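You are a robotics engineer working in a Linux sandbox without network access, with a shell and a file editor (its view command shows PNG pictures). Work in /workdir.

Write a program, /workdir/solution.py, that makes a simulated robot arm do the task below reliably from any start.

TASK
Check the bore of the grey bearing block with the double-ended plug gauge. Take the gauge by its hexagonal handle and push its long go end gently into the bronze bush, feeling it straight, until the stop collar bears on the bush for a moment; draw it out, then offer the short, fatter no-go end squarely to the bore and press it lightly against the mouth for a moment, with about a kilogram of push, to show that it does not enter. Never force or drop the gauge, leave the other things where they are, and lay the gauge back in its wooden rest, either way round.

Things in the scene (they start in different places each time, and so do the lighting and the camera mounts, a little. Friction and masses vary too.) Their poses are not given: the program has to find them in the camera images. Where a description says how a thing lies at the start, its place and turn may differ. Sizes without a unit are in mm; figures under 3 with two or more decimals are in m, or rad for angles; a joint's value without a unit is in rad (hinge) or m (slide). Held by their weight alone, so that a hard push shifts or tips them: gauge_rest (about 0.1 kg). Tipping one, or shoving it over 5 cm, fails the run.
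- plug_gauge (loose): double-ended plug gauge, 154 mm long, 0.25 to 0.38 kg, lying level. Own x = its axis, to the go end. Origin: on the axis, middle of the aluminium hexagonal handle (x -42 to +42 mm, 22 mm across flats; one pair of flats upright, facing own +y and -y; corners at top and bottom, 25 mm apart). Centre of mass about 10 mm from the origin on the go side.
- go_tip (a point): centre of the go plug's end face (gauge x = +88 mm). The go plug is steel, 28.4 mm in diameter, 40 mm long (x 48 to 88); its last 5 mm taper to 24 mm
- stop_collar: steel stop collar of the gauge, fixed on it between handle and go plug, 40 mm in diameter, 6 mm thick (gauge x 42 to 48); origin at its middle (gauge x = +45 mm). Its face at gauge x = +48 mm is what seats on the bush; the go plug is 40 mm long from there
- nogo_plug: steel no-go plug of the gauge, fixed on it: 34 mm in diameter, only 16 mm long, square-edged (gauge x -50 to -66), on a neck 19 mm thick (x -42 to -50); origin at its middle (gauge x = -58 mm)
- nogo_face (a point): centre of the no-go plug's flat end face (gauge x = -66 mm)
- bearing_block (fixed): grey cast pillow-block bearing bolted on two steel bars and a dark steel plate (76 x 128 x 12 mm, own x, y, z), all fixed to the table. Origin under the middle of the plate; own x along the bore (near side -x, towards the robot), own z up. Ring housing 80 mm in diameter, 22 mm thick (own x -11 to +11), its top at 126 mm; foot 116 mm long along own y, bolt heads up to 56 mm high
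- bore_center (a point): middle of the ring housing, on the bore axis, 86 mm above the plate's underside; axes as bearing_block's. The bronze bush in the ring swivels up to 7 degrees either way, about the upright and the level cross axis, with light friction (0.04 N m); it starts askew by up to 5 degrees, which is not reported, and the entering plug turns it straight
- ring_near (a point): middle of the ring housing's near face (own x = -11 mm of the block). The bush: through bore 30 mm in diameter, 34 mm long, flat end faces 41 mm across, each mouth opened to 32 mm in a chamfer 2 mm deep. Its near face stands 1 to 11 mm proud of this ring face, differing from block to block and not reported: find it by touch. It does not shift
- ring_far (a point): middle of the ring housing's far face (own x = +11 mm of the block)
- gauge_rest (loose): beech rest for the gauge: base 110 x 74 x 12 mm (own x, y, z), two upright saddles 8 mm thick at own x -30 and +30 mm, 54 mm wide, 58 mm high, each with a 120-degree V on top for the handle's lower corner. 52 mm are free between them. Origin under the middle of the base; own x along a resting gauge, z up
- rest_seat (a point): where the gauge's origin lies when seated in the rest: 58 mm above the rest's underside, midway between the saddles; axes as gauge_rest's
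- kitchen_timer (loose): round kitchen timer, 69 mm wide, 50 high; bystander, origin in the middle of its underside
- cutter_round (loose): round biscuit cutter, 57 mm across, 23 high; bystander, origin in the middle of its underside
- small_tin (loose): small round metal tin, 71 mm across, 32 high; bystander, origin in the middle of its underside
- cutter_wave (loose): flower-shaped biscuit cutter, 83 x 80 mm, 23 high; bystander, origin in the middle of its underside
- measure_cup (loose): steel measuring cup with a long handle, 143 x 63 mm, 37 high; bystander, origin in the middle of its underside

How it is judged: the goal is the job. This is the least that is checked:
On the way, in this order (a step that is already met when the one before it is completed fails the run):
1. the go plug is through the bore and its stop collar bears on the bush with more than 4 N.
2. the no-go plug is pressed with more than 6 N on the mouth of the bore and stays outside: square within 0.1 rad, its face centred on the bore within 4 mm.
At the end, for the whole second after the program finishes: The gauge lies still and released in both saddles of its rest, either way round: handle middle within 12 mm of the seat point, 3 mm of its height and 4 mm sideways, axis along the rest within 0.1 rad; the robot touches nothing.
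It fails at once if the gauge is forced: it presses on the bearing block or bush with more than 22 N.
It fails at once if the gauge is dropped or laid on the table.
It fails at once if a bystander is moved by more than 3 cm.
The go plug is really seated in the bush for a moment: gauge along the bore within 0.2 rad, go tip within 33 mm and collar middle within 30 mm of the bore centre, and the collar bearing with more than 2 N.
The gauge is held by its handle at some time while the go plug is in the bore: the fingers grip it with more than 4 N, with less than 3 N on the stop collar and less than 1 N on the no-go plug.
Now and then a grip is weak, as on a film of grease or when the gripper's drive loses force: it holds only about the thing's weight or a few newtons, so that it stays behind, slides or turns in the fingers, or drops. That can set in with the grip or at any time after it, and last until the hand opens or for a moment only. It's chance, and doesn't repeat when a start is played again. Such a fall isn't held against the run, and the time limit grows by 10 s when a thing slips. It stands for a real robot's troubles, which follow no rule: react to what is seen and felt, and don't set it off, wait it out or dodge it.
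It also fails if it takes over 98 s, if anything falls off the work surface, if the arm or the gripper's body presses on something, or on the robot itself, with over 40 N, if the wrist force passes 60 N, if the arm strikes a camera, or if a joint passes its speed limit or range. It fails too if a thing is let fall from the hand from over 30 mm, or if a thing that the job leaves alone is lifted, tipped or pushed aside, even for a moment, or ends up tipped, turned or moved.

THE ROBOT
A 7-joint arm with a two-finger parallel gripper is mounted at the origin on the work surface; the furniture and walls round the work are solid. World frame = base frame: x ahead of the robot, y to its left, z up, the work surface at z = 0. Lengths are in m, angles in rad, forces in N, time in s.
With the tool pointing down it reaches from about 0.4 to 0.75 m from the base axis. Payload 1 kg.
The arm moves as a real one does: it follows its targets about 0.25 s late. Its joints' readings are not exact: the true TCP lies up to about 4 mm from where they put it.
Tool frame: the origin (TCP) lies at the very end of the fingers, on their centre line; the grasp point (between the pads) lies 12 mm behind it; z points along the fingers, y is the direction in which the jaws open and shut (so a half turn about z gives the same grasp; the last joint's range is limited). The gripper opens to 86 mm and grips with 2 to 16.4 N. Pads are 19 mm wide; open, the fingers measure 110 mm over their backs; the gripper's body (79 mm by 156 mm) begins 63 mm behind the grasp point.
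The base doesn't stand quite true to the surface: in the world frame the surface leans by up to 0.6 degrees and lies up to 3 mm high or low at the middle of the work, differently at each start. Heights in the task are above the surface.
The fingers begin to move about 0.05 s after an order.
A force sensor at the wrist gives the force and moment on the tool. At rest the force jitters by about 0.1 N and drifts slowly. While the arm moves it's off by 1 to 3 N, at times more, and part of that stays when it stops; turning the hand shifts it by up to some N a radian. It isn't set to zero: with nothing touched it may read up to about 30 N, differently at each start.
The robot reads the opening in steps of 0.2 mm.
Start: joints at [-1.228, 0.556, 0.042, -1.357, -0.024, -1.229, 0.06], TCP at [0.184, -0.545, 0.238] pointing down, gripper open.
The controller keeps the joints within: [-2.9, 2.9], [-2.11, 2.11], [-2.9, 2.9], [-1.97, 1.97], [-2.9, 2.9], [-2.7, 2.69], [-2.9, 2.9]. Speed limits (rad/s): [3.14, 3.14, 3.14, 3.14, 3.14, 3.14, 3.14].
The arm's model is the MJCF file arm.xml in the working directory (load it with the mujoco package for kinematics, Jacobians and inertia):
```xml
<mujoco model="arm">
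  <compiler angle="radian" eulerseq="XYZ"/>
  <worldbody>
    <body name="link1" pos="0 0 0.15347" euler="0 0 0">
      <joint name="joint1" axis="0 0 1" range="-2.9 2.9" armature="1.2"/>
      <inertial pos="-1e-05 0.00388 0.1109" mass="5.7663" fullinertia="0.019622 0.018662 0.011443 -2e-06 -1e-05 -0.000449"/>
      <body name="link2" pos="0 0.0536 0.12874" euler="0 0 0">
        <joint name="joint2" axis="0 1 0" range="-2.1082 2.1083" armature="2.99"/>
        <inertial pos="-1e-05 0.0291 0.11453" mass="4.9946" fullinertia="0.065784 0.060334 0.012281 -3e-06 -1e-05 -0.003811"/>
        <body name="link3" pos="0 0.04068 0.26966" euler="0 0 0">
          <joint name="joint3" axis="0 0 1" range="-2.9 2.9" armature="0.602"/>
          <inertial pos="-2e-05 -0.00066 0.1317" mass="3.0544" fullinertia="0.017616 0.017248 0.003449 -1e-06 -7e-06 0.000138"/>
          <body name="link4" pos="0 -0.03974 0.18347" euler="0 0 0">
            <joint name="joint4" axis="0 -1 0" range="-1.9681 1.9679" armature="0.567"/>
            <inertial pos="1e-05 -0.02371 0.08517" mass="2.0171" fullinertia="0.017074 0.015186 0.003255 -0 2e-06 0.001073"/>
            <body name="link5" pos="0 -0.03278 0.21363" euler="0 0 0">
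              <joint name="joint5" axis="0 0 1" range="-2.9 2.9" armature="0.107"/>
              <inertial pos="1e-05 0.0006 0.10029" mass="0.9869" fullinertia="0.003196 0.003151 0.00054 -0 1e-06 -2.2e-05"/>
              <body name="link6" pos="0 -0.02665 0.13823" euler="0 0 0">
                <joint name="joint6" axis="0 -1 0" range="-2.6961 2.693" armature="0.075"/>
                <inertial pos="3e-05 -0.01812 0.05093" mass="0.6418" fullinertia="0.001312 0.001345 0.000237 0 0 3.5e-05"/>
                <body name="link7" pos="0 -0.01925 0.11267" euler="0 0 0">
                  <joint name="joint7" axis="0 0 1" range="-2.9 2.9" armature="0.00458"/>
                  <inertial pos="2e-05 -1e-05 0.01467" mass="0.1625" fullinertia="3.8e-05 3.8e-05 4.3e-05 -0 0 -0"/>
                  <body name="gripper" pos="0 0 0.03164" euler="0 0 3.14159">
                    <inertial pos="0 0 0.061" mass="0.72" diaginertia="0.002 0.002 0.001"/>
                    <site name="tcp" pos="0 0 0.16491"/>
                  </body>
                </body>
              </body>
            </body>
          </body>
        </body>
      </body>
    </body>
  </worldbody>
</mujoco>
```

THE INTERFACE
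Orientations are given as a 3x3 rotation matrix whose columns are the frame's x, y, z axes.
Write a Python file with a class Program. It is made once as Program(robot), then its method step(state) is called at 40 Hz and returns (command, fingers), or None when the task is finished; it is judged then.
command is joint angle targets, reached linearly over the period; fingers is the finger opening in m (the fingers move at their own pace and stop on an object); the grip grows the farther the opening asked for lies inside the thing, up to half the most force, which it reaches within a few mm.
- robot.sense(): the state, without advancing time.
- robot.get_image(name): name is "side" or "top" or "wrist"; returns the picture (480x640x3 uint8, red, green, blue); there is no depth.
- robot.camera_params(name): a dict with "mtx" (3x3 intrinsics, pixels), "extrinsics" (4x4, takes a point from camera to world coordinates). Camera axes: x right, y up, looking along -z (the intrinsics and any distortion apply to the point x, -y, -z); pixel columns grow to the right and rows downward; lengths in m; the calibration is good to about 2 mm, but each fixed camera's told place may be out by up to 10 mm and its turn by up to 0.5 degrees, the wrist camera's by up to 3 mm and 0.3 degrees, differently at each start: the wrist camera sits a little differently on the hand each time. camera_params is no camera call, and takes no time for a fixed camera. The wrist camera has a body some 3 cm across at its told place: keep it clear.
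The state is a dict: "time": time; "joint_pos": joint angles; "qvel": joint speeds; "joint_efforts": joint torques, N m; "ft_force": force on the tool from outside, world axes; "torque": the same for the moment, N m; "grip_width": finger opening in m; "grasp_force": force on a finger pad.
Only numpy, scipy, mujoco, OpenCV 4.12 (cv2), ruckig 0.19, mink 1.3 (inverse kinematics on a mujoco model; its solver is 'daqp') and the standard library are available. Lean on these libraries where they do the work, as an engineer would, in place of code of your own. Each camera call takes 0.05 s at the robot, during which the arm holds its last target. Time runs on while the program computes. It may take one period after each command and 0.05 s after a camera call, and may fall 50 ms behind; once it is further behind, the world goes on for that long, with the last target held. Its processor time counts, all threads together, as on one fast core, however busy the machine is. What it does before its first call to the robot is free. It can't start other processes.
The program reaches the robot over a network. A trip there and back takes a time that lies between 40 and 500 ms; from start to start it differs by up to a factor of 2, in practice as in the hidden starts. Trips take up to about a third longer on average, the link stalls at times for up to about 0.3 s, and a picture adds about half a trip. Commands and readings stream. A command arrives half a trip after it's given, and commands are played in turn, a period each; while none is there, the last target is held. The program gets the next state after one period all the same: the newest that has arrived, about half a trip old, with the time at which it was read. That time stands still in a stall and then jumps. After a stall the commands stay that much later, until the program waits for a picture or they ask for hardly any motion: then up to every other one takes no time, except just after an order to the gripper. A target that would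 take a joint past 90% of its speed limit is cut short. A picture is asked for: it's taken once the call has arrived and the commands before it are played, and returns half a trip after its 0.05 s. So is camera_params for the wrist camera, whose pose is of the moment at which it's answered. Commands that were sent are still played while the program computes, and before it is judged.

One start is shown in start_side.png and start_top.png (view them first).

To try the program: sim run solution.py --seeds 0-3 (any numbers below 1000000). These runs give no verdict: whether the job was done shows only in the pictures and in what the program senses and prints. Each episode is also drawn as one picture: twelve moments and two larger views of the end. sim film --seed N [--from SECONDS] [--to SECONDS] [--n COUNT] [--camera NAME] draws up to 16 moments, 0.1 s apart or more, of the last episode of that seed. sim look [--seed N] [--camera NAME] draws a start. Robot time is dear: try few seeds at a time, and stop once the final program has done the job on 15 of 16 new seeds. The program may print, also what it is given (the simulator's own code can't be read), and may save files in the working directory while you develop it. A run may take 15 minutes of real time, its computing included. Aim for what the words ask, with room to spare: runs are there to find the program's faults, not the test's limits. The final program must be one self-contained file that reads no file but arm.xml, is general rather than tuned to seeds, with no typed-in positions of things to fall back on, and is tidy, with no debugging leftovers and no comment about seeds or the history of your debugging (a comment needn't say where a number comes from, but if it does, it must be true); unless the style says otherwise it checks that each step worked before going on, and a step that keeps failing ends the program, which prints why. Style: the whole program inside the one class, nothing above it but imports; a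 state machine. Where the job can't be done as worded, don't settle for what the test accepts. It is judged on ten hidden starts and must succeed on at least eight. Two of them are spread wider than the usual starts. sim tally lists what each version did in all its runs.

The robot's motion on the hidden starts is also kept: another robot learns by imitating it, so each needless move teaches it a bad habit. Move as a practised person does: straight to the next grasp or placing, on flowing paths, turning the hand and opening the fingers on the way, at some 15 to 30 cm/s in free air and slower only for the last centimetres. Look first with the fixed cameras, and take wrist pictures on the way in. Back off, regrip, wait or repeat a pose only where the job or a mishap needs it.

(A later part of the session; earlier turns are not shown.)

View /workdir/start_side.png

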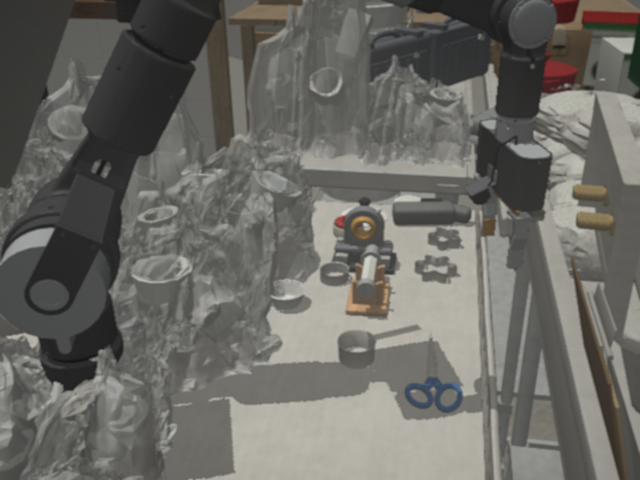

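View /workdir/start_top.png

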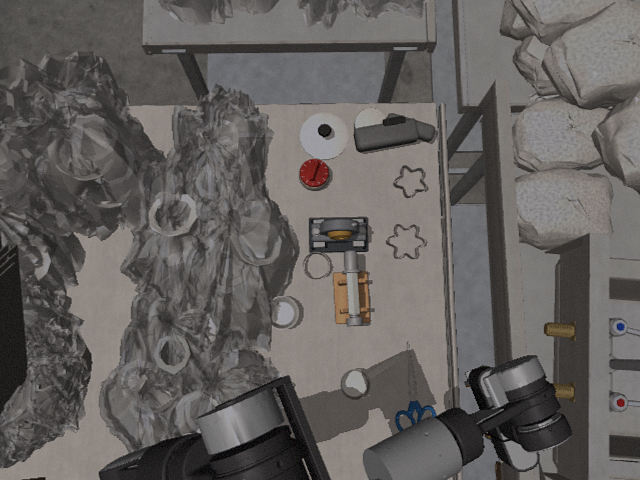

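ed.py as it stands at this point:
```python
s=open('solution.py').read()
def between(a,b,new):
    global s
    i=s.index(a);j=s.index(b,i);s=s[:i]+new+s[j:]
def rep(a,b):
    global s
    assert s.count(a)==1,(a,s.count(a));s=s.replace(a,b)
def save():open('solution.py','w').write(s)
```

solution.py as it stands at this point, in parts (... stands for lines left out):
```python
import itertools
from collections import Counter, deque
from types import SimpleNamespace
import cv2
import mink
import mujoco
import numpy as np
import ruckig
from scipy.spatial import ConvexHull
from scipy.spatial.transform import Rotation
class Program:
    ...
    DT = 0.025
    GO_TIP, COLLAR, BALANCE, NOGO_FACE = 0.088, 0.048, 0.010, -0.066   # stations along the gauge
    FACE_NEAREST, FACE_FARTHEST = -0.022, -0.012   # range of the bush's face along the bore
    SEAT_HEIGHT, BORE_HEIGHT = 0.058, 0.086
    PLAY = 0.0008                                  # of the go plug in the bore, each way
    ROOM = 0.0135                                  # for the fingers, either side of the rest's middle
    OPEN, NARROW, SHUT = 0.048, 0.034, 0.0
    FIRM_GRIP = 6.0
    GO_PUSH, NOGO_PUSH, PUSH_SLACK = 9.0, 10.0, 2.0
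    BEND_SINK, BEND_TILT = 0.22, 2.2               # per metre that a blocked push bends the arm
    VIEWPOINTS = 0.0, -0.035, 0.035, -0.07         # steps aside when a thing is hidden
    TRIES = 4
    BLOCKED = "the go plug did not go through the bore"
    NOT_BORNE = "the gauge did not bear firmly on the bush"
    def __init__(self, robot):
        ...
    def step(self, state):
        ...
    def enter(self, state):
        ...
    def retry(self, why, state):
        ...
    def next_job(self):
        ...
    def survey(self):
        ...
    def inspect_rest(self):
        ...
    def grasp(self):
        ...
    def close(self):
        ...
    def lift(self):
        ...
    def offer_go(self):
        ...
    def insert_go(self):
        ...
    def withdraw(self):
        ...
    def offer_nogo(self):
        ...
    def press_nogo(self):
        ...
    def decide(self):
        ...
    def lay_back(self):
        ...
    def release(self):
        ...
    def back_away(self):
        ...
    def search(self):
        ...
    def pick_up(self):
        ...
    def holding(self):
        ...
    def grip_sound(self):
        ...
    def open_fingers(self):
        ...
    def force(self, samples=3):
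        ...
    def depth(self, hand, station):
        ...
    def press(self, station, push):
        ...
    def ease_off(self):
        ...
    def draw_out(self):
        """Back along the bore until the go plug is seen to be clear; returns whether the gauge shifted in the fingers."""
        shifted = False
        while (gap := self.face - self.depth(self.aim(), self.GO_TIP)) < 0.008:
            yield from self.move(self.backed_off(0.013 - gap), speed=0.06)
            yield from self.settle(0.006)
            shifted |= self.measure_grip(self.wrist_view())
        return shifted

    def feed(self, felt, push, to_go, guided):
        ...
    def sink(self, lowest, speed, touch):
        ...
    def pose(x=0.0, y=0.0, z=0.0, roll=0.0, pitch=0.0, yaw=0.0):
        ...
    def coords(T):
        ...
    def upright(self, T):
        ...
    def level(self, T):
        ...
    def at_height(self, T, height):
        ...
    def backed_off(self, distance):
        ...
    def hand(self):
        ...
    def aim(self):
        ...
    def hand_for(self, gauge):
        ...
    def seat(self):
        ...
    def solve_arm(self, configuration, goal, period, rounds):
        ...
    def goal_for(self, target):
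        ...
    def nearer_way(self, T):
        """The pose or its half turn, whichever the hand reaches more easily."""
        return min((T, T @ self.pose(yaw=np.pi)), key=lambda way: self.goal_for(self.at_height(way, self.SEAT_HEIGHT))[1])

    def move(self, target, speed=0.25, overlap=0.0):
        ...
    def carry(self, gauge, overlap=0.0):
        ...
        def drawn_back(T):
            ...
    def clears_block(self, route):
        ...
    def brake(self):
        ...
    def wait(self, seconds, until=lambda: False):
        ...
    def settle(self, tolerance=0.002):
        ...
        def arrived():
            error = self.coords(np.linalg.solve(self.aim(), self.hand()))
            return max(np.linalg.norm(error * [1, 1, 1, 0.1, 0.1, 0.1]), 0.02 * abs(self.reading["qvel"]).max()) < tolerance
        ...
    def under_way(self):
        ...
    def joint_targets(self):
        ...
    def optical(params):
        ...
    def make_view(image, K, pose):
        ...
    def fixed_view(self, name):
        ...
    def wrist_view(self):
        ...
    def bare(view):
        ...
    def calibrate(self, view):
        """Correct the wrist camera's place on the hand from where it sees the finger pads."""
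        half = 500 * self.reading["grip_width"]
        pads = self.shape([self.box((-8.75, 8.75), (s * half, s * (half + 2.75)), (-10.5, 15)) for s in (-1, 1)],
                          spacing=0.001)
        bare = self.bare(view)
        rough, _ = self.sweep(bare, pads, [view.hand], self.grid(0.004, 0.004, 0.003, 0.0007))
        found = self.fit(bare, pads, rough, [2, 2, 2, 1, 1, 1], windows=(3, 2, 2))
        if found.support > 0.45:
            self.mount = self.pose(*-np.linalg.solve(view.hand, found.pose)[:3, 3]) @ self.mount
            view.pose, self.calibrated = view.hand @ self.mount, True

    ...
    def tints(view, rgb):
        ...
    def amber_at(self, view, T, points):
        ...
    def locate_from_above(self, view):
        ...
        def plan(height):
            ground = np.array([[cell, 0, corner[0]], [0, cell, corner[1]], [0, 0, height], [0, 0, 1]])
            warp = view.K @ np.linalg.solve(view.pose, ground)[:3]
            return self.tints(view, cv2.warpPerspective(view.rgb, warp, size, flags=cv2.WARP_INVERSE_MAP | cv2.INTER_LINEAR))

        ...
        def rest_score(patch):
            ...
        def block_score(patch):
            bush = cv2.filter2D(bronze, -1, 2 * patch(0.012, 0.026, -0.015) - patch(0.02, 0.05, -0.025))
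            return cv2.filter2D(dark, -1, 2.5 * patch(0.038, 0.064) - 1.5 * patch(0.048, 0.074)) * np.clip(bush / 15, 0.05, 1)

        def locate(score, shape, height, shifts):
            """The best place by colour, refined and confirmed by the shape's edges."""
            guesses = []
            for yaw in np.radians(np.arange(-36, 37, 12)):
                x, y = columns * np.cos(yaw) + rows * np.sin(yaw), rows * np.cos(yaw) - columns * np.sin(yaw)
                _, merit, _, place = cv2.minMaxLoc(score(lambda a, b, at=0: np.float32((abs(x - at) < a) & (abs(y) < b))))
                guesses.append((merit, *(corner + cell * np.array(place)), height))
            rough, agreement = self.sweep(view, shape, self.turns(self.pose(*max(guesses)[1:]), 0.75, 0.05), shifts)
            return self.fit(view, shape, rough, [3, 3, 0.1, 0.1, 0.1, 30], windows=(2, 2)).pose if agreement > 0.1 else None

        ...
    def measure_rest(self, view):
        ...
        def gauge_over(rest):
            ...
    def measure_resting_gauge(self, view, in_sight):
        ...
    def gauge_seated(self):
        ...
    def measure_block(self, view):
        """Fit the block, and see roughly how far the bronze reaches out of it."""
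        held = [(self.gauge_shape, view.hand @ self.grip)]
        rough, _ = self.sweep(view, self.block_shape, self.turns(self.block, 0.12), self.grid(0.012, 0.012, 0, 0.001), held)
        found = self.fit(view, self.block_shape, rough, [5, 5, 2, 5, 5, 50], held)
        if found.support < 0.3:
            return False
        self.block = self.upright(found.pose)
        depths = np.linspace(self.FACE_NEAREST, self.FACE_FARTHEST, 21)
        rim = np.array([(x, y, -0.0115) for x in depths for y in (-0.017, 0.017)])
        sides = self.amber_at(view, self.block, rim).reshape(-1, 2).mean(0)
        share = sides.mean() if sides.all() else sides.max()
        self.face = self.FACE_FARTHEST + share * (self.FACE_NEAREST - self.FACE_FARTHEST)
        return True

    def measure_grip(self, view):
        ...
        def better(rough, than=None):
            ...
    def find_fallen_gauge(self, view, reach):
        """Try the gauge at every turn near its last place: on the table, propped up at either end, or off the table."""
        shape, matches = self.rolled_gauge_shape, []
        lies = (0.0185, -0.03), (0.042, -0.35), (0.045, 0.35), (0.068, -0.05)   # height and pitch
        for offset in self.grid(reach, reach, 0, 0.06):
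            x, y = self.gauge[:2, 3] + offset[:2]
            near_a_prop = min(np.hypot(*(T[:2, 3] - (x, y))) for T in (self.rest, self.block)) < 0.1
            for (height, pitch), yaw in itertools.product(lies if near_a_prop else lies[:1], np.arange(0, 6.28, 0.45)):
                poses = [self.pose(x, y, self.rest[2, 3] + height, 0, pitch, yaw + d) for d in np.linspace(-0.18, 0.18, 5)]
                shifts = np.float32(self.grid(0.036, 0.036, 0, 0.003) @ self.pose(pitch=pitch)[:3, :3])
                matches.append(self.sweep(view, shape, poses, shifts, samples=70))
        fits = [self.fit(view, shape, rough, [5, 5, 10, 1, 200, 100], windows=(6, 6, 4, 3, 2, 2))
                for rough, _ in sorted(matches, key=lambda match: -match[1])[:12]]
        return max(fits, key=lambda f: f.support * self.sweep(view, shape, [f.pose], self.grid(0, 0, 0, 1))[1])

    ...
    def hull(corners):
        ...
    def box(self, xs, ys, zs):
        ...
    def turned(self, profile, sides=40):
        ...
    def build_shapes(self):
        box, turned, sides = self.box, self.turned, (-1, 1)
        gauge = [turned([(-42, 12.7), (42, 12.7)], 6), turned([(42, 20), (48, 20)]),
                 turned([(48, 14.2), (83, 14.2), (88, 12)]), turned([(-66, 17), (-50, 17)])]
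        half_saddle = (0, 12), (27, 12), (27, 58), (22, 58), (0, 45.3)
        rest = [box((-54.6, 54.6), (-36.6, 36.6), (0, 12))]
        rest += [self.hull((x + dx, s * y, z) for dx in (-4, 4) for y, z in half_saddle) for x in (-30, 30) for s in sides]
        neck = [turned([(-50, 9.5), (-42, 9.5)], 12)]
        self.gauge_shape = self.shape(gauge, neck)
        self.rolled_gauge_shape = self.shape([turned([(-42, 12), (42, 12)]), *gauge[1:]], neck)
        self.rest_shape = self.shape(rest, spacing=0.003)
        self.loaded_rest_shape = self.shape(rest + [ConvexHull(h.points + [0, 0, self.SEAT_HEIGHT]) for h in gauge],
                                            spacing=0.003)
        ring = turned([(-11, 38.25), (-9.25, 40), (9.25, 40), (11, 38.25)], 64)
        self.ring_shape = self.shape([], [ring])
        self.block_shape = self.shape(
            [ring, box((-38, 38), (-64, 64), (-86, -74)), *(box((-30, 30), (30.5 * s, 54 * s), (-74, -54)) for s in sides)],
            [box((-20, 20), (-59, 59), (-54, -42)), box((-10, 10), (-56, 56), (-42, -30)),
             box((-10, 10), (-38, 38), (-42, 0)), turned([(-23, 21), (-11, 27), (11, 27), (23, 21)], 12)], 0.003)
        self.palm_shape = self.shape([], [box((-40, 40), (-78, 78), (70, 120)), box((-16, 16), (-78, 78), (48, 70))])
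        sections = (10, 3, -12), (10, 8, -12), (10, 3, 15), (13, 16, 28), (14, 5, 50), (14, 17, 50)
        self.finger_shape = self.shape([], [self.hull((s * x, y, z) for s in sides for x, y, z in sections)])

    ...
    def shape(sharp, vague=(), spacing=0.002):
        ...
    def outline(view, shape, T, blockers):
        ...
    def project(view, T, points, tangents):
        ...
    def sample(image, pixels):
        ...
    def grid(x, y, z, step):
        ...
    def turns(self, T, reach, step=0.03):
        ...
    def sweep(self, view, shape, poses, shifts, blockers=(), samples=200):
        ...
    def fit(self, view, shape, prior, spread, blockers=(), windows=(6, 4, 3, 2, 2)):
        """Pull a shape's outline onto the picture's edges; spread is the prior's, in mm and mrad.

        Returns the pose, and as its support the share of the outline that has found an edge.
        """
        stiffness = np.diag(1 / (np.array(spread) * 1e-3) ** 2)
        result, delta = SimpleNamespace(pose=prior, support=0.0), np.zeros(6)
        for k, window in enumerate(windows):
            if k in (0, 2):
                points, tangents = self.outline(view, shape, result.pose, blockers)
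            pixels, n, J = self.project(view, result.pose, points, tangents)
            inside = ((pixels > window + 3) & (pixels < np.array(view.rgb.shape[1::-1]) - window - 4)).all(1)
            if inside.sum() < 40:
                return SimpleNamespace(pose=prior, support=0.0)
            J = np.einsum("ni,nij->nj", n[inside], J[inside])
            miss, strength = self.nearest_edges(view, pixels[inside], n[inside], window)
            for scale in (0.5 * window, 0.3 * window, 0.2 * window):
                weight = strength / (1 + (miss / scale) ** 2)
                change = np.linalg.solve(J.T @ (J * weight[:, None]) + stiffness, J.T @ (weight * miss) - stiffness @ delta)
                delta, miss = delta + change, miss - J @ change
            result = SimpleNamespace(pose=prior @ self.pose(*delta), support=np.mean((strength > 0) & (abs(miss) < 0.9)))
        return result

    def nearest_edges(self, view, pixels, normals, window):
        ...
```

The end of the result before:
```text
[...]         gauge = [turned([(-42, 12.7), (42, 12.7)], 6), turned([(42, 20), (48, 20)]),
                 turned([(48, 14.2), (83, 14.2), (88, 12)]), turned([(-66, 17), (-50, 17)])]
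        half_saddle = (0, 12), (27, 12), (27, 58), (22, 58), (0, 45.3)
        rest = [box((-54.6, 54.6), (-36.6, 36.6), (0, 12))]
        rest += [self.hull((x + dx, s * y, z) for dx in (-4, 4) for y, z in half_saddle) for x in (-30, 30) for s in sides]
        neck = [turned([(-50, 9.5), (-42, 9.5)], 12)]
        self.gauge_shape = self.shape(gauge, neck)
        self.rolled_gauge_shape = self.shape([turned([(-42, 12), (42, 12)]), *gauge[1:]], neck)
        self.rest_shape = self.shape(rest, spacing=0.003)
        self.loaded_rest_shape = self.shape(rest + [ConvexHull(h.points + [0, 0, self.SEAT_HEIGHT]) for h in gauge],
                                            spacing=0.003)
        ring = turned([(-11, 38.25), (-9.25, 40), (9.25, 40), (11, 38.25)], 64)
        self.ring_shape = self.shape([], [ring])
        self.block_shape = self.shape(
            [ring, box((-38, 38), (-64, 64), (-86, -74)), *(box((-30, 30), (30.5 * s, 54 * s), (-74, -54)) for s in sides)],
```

```bash
cd /workdir; cat > e11.py <<'E'
from ed import *
rep("returns whether the gauge shifted in the fingers.","returns whether the gauge shifted.")
rep("yaw=np.pi)), key=lambda way","yaw=np.pi)),\n                   key=lambda way")
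rep('''            error = self.coords(np.linalg.solve(self.aim(), self.hand()))
            return max(np.linalg.norm(error * [1, 1, 1, 0.1, 0.1, 0.1]),''','''            error = self.coords(np.linalg.solve(self.aim(), self.hand())) * [1, 1, 1, 0.1, 0.1, 0.1]
            return max(np.linalg.norm(error),''')
rep("return self.tints(view, cv2.warpPerspective(view.rgb, warp, size, flags=cv2.WARP_INVERSE_MAP | cv2.INTER_LINEAR))","flat = cv2.warpPerspective(view.rgb, warp, size, flags=cv2.WARP_INVERSE_MAP | cv2.INTER_LINEAR)\n            return self.tints(view, flat)")
rep("return cv2.filter2D(dark, -1, 2.5 * patch(0.038, 0.064) - 1.5 * patch(0.048, 0.074)) *","plate = cv2.filter2D(dark, -1, 2.5 * patch(0.038, 0.064) - 1.5 * patch(0.048, 0.074))\n            return plate *")
rep("_, merit, _, place = cv2.minMaxLoc(score(lambda a, b, at=0: np.float32((abs(x - at) < a) & (abs(y) < b))))","merits = score(lambda half_x, half_y, at=0: np.float32((abs(x - at) < half_x) & (abs(y) < half_y)))\n                _, merit, _, place = cv2.minMaxLoc(merits)")
rep("return self.fit(view, shape, rough, [3, 3, 0.1, 0.1, 0.1, 30], windows=(2, 2)).pose if","found = self.fit(view, shape, rough, [3, 3, 0.1, 0.1, 0.1, 30], windows=(2, 2))\n            return found.pose if")
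rep("self.turns(self.block, 0.12), self.grid(0.012, 0.012, 0, 0.001), held)","self.turns(self.block, 0.15),\n                              self.grid(0.012, 0.018, 0, 0.001), held)")
rep("yaw + d) for d in np.linspace","yaw + d)\n                         for d in np.linspace")
rep("in half_saddle) for x","in half_saddle)\n                 for x")
rep("(-86, -74)), *(box","(-86, -74)),\n             *(box")
rep("change = np.linalg.solve(J.T @ (J * weight[:, None]) + stiffness, J.T","curvature = J.T @ (J * weight[:, None]) + stiffness\n                change = np.linalg.solve(curvature, J.T")
rep("result = SimpleNamespace(pose=prior @ self.pose(*delta), support=np.mean((strength > 0) & (abs(miss) < 0.9)))","on_edge = (strength > 0) & (abs(miss) < 0.9)\n            result = SimpleNamespace(pose=prior @ self.pose(*delta), support=on_edge.mean())")
rep("propped up at either end, or off the table.","or propped up at one or both ends.")
rep('half = 500 * self.reading["grip_width"]','half = 1000 * self.reading["grip_width"] / 2')
save()
E
python e11.py; sim run solution.py --seeds 1000-1007
```

```text
seed 1000: ran (26.22 s, 0.23 s of it while the program computed)
  peaks (forces smoothed over 0.04 s; joint_speed as a share of its limit): {'wrist_N': 10.53, 'joint_speed': 0.57}
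  printed:
    The go end enters: its collar bore on the bush with 8.6 N.
    The no-go end stays out under 9.6 N.
    The gauge is back in its rest.
seed 1001: ran (26.0 s, 0.21 s of it while the program computed)
  peaks (forces smoothed over 0.04 s; joint_speed as a share of its limit): {'wrist_N': 10.54, 'joint_speed': 0.58}
  printed:
    The go end enters: its collar bore on the bush with 8.6 N.
    The no-go end stays out under 9.5 N.
    The gauge is back in its rest.
seed 1002: ran (26.15 s, 0.22 s of it while the program computed)
  peaks (forces smoothed over 0.04 s; joint_speed as a share of its limit): {'wrist_N': 10.46, 'joint_speed': 0.58}
  printed:
    The go end enters: its collar bore on the bush with 8.8 N.
    The no-go end stays out under 9.6 N.
    The gauge is back in its rest.
seed 1003: ran (34.87 s, 0.62 s of it while the program computed)
  peaks (forces smoothed over 0.04 s; joint_speed as a share of its limit): {'wrist_N': 10.13, 'joint_speed': 0.58}
  printed:
    5.2 s: the gauge is loose or has shifted in the fingers
    5.5 s: the gauge slipped out of the fingers
    The go end enters: its collar bore on the bush with 8.9 N.
    The no-go end stays out under 9.4 N.
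    The gauge is back in its rest.
seed 1004: ran (26.2 s, 0.34 s of it while the program computed)
  peaks (forces smoothed over 0.04 s; joint_speed as a share of its limit): {'wrist_N': 9.9, 'joint_speed': 0.58}
  printed:
    The go end enters: its collar bore on the bush with 8.8 N.
    The no-go end stays out under 9.4 N.
    The gauge is back in its rest.
seed 1005: ran (26.83 s, 0.26 s of it while the program computed)
  peaks (forces smoothed over 0.04 s; joint_speed as a share of its limit): {'wrist_N': 10.4, 'joint_speed': 0.58}
  printed:
    The go end enters: its collar bore on the bush with 8.8 N.
    The no-go end stays out under 9.7 N.
    The gauge is back in its rest.
seed 1006: ran (28.35 s, 0.31 s of it while the program computed)
  peaks (forces smoothed over 0.04 s; joint_speed as a share of its limit): {'wrist_N': 10.5, 'joint_speed': 0.56}
  printed:
    The go end enters: its collar bore on the bush with 8.6 N.
    The no-go end stays out under 9.3 N.
    The gauge is back in its rest.
seed 1007: ran (26.52 s, 0.33 s of it while the program computed)
  peaks (forces smoothed over 0.04 s; joint_speed as a share of its limit): {'wrist_N': 10.22, 'joint_speed': 0.57}
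  printed:
    The go end enters: its collar bore on the bush with 8.8 N.
    The no-go end stays out under 9.8 N.
    The gauge is back in its rest.
seed 1000 drawn, picture: /workdir/pics/film_39_1000.png
seed 1001 drawn, picture: /workdir/pics/film_39_1001.png
seed 1002 drawn, picture: /workdir/pics/film_39_1002.png
seed 1003 drawn, picture: /workdir/pics/film_39_1003.png
seed 1004 drawn, picture: /workdir/pics/film_39_1004.png
seed 1005 drawn, picture: /workdir/pics/film_39_1005.png
seed 1006 drawn, picture: /workdir/pics/film_39_1006.png
seed 1007 drawn, picture: /workdir/pics/film_39_1007.png
8 run
```

```bash
cd /workdir; sim run solution.py --seeds 1008-1015 | grep -v printed; sim film --seed 1003 --from 4 --to 9 --n 12 --camera side
```

View /workdir/pics/film_39_1003.png

```text
seed 1008: ran (26.5 s, 0.28 s of it while the program computed)
  peaks (forces smoothed over 0.04 s; joint_speed as a share of its limit): {'wrist_N': 10.46, 'joint_speed': 0.53}
    The go end enters: its collar bore on the bush with 8.9 N.
    The no-go end stays out under 9.5 N.
    The gauge is back in its rest.
seed 1009: ran (26.39 s, 0.26 s of it while the program computed)
  peaks (forces smoothed over 0.04 s; joint_speed as a share of its limit): {'wrist_N': 10.24, 'joint_speed': 0.57}
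    The go end enters: its collar bore on the bush with 9.0 N.
    The no-go end stays out under 9.7 N.
    The gauge is back in its rest.
seed 1010: ran (25.65 s, 0.25 s of it while the program computed)
  peaks (forces smoothed over 0.04 s; joint_speed as a share of its limit): {'wrist_N': 10.97, 'joint_speed': 0.57}
    The go end enters: its collar bore on the bush with 8.6 N.
    The no-go end stays out under 9.7 N.
    The gauge is back in its rest.
seed 1011: ran (26.25 s, 0.24 s of it while the program computed)
  peaks (forces smoothed over 0.04 s; joint_speed as a share of its limit): {'wrist_N': 10.51, 'joint_speed': 0.55}
    The go end enters: its collar bore on the bush with 8.7 N.
    The no-go end stays out under 9.3 N.
    The gauge is back in its rest.
seed 1012: ran (25.9 s, 0.32 s of it while the program computed)
  peaks (forces smoothed over 0.04 s; joint_speed as a share of its limit): {'wrist_N': 9.67, 'joint_speed': 0.57}
    The go end enters: its collar bore on the bush with 8.8 N.
    The no-go end stays out under 9.5 N.
    The gauge is back in its rest.
seed 1013: ran (25.52 s, 0.28 s of it while the program computed)
  peaks (forces smoothed over 0.04 s; joint_speed as a share of its limit): {'wrist_N': 10.23, 'joint_speed': 0.58}
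    The go end enters: its collar bore on the bush with 8.7 N.
    The no-go end stays out under 9.5 N.
    The gauge is back in its rest.
seed 1014: ran (25.63 s, 0.25 s of it while the program computed)
  peaks (forces smoothed over 0.04 s; joint_speed as a share of its limit): {'wrist_N': 10.61, 'joint_speed': 0.57}
    The go end enters: its collar bore on the bush with 8.9 N.
    The no-go end stays out under 9.5 N.
    The gauge is back in its rest.
seed 1015: ran (25.66 s, 0.26 s of it while the program computed)
  peaks (forces smoothed over 0.04 s; joint_speed as a share of its limit): {'wrist_N': 10.29, 'joint_speed': 0.57}
    The go end enters: its collar bore on the bush with 8.7 N.
    The no-go end stays out under 9.5 N.
    The gauge is back in its rest.
seed 1008 drawn, picture: /workdir/pics/film_47_1008.png
seed 1009 drawn, picture: /workdir/pics/film_47_1009.png
seed 1010 drawn, picture: /workdir/pics/film_47_1010.png
seed 1011 drawn, picture: /workdir/pics/film_47_1011.png
seed 1012 drawn, picture: /workdir/pics/film_47_1012.png
seed 1013 drawn, picture: /workdir/pics/film_47_1013.png
seed 1014 drawn, picture: /workdir/pics/film_47_1014.png
seed 1015 drawn, picture: /workdir/pics/film_47_1015.png
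8 run
picture: /workdir/pics/part_0_1003.png
```

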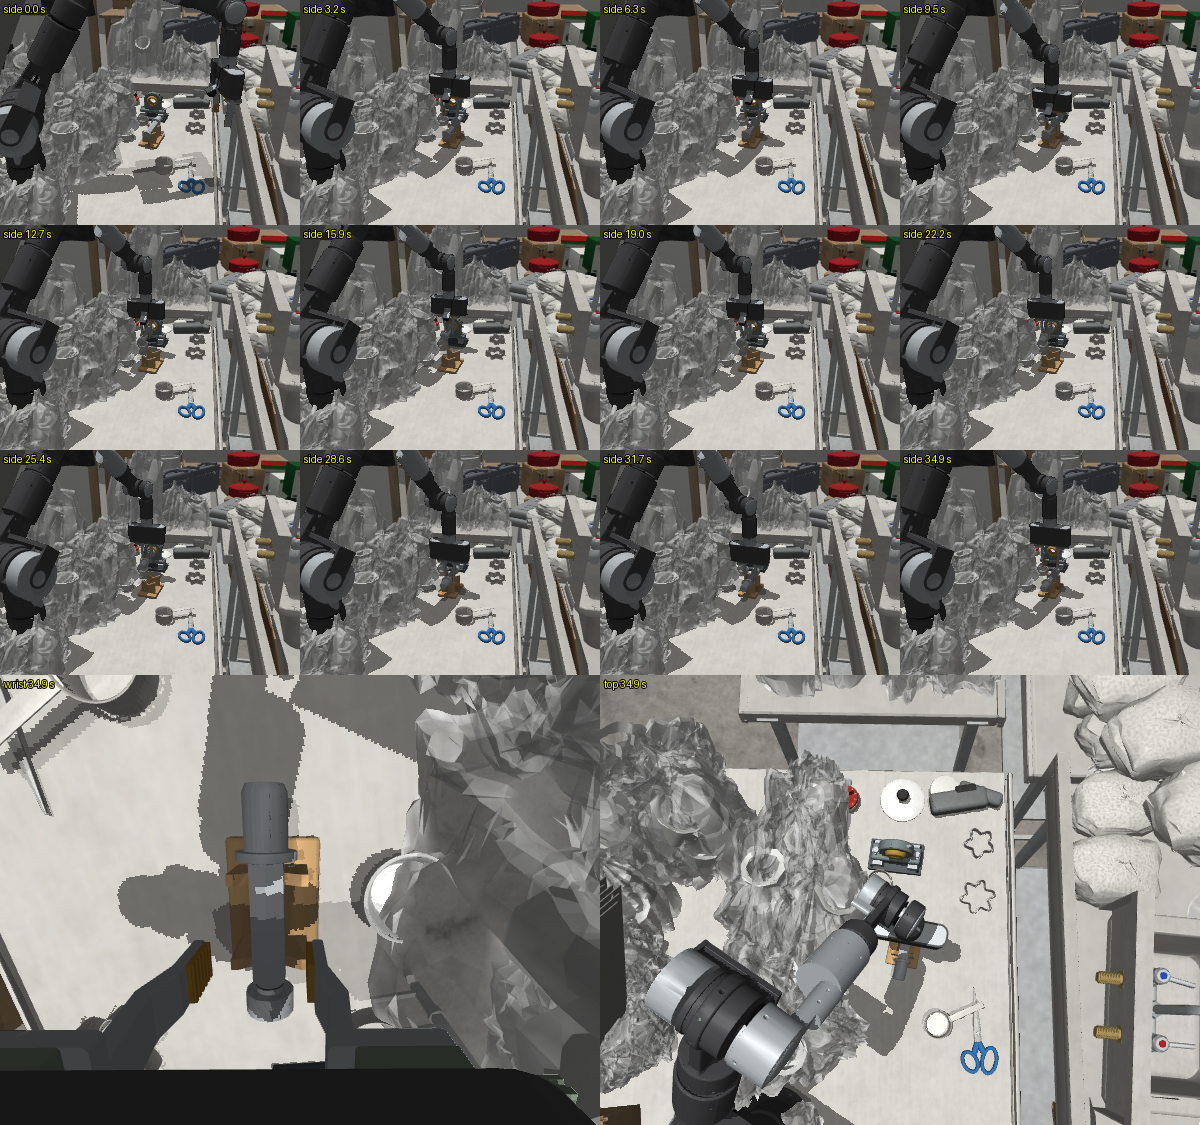

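```bash
cd /workdir; python -c "
import cv2,glob,numpy as np
I=[cv2.resize(cv2.imread(glob.glob(f'pics/film_*_{s}.png')[0])[675:],None,fx=.52,fy=.52,interpolation=cv2.INTER_AREA) for s in range(1000,1016)]+[np.zeros((234,624,3),np.uint8)]*2
cv2.imwrite('pics/ends.png',np.vstack([np.hstack(I[k:k+3]) for k in range(0,18,3)]))"
mkdir -p dev; mv d *.txt *.sh s.png s2.png t.png dev/; for f in *.py; do [ $f = solution.py ] || mv $f dev/; done; rm -rf __pycache__; ls; grep -n -i -E 'dbg|seed|pickle|open\(' solution.py; sim tally | tail -8
```

View /workdir/pics/ends.png

```text
arm.xml
dev
pics
solution.py
start_side.png
start_top.png
version 10, dev.py: 1 runs, on seeds 102; peak wrist force 10 N, highest fall 43 mm, largest shift of a thing to be left alone 0 mm
version 11, dev.py: 1 runs, on seeds 104; peak wrist force 11 N, highest fall 15 mm, largest shift of a thing to be left alone 8 mm
version 12, dev.py: 1 runs, on seeds 107; peak wrist force 10 N, highest fall 0 mm, largest shift of a thing to be left alone 0 mm
version 13, dev.py: 1 runs, on seeds 103; peak wrist force 10 N, highest fall 0 mm, largest shift of a thing to be left alone 0 mm
version 14, dev.py: 1 runs, on seeds 104; peak wrist force 11 N, highest fall 14 mm, largest shift of a thing to be left alone 5 mm
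version 15, dev.py: 1 runs, on seeds 103; peak wrist force 10 N, highest fall 1 mm, largest shift of a thing to be left alone 1 mm
version 16, dev.py: 1 runs, on seeds 106; peak wrist force 11 N, highest fall 5 mm, largest shift of a thing to be left alone 0 mm
version 17, solution.py as it stands: 16 runs, on seeds 1000-1015; peak wrist force 11 N, highest fall 0 mm, largest shift of a thing to be left alone 0 mm
```

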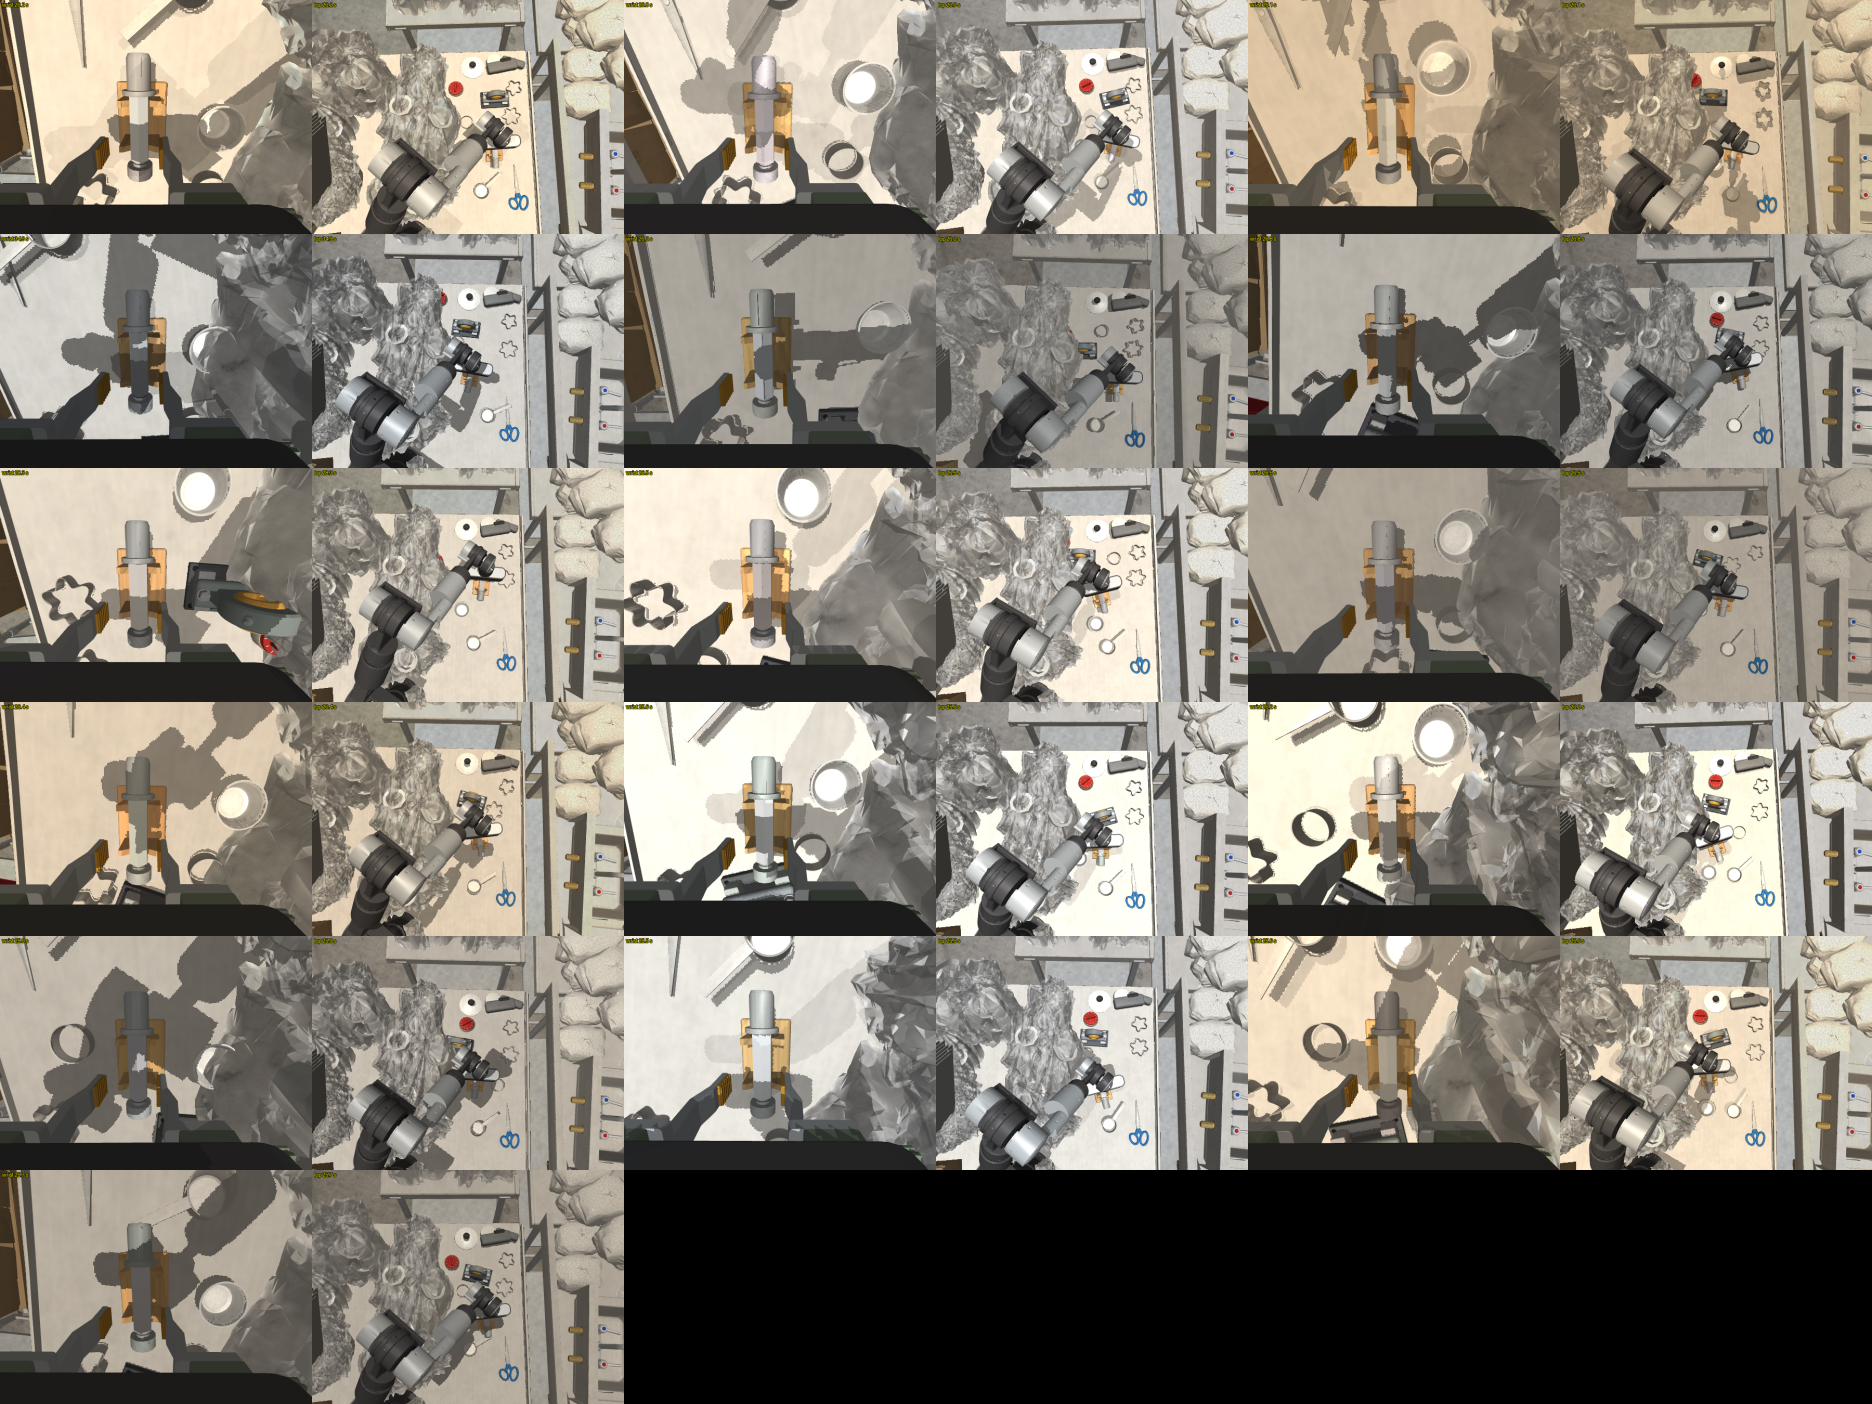

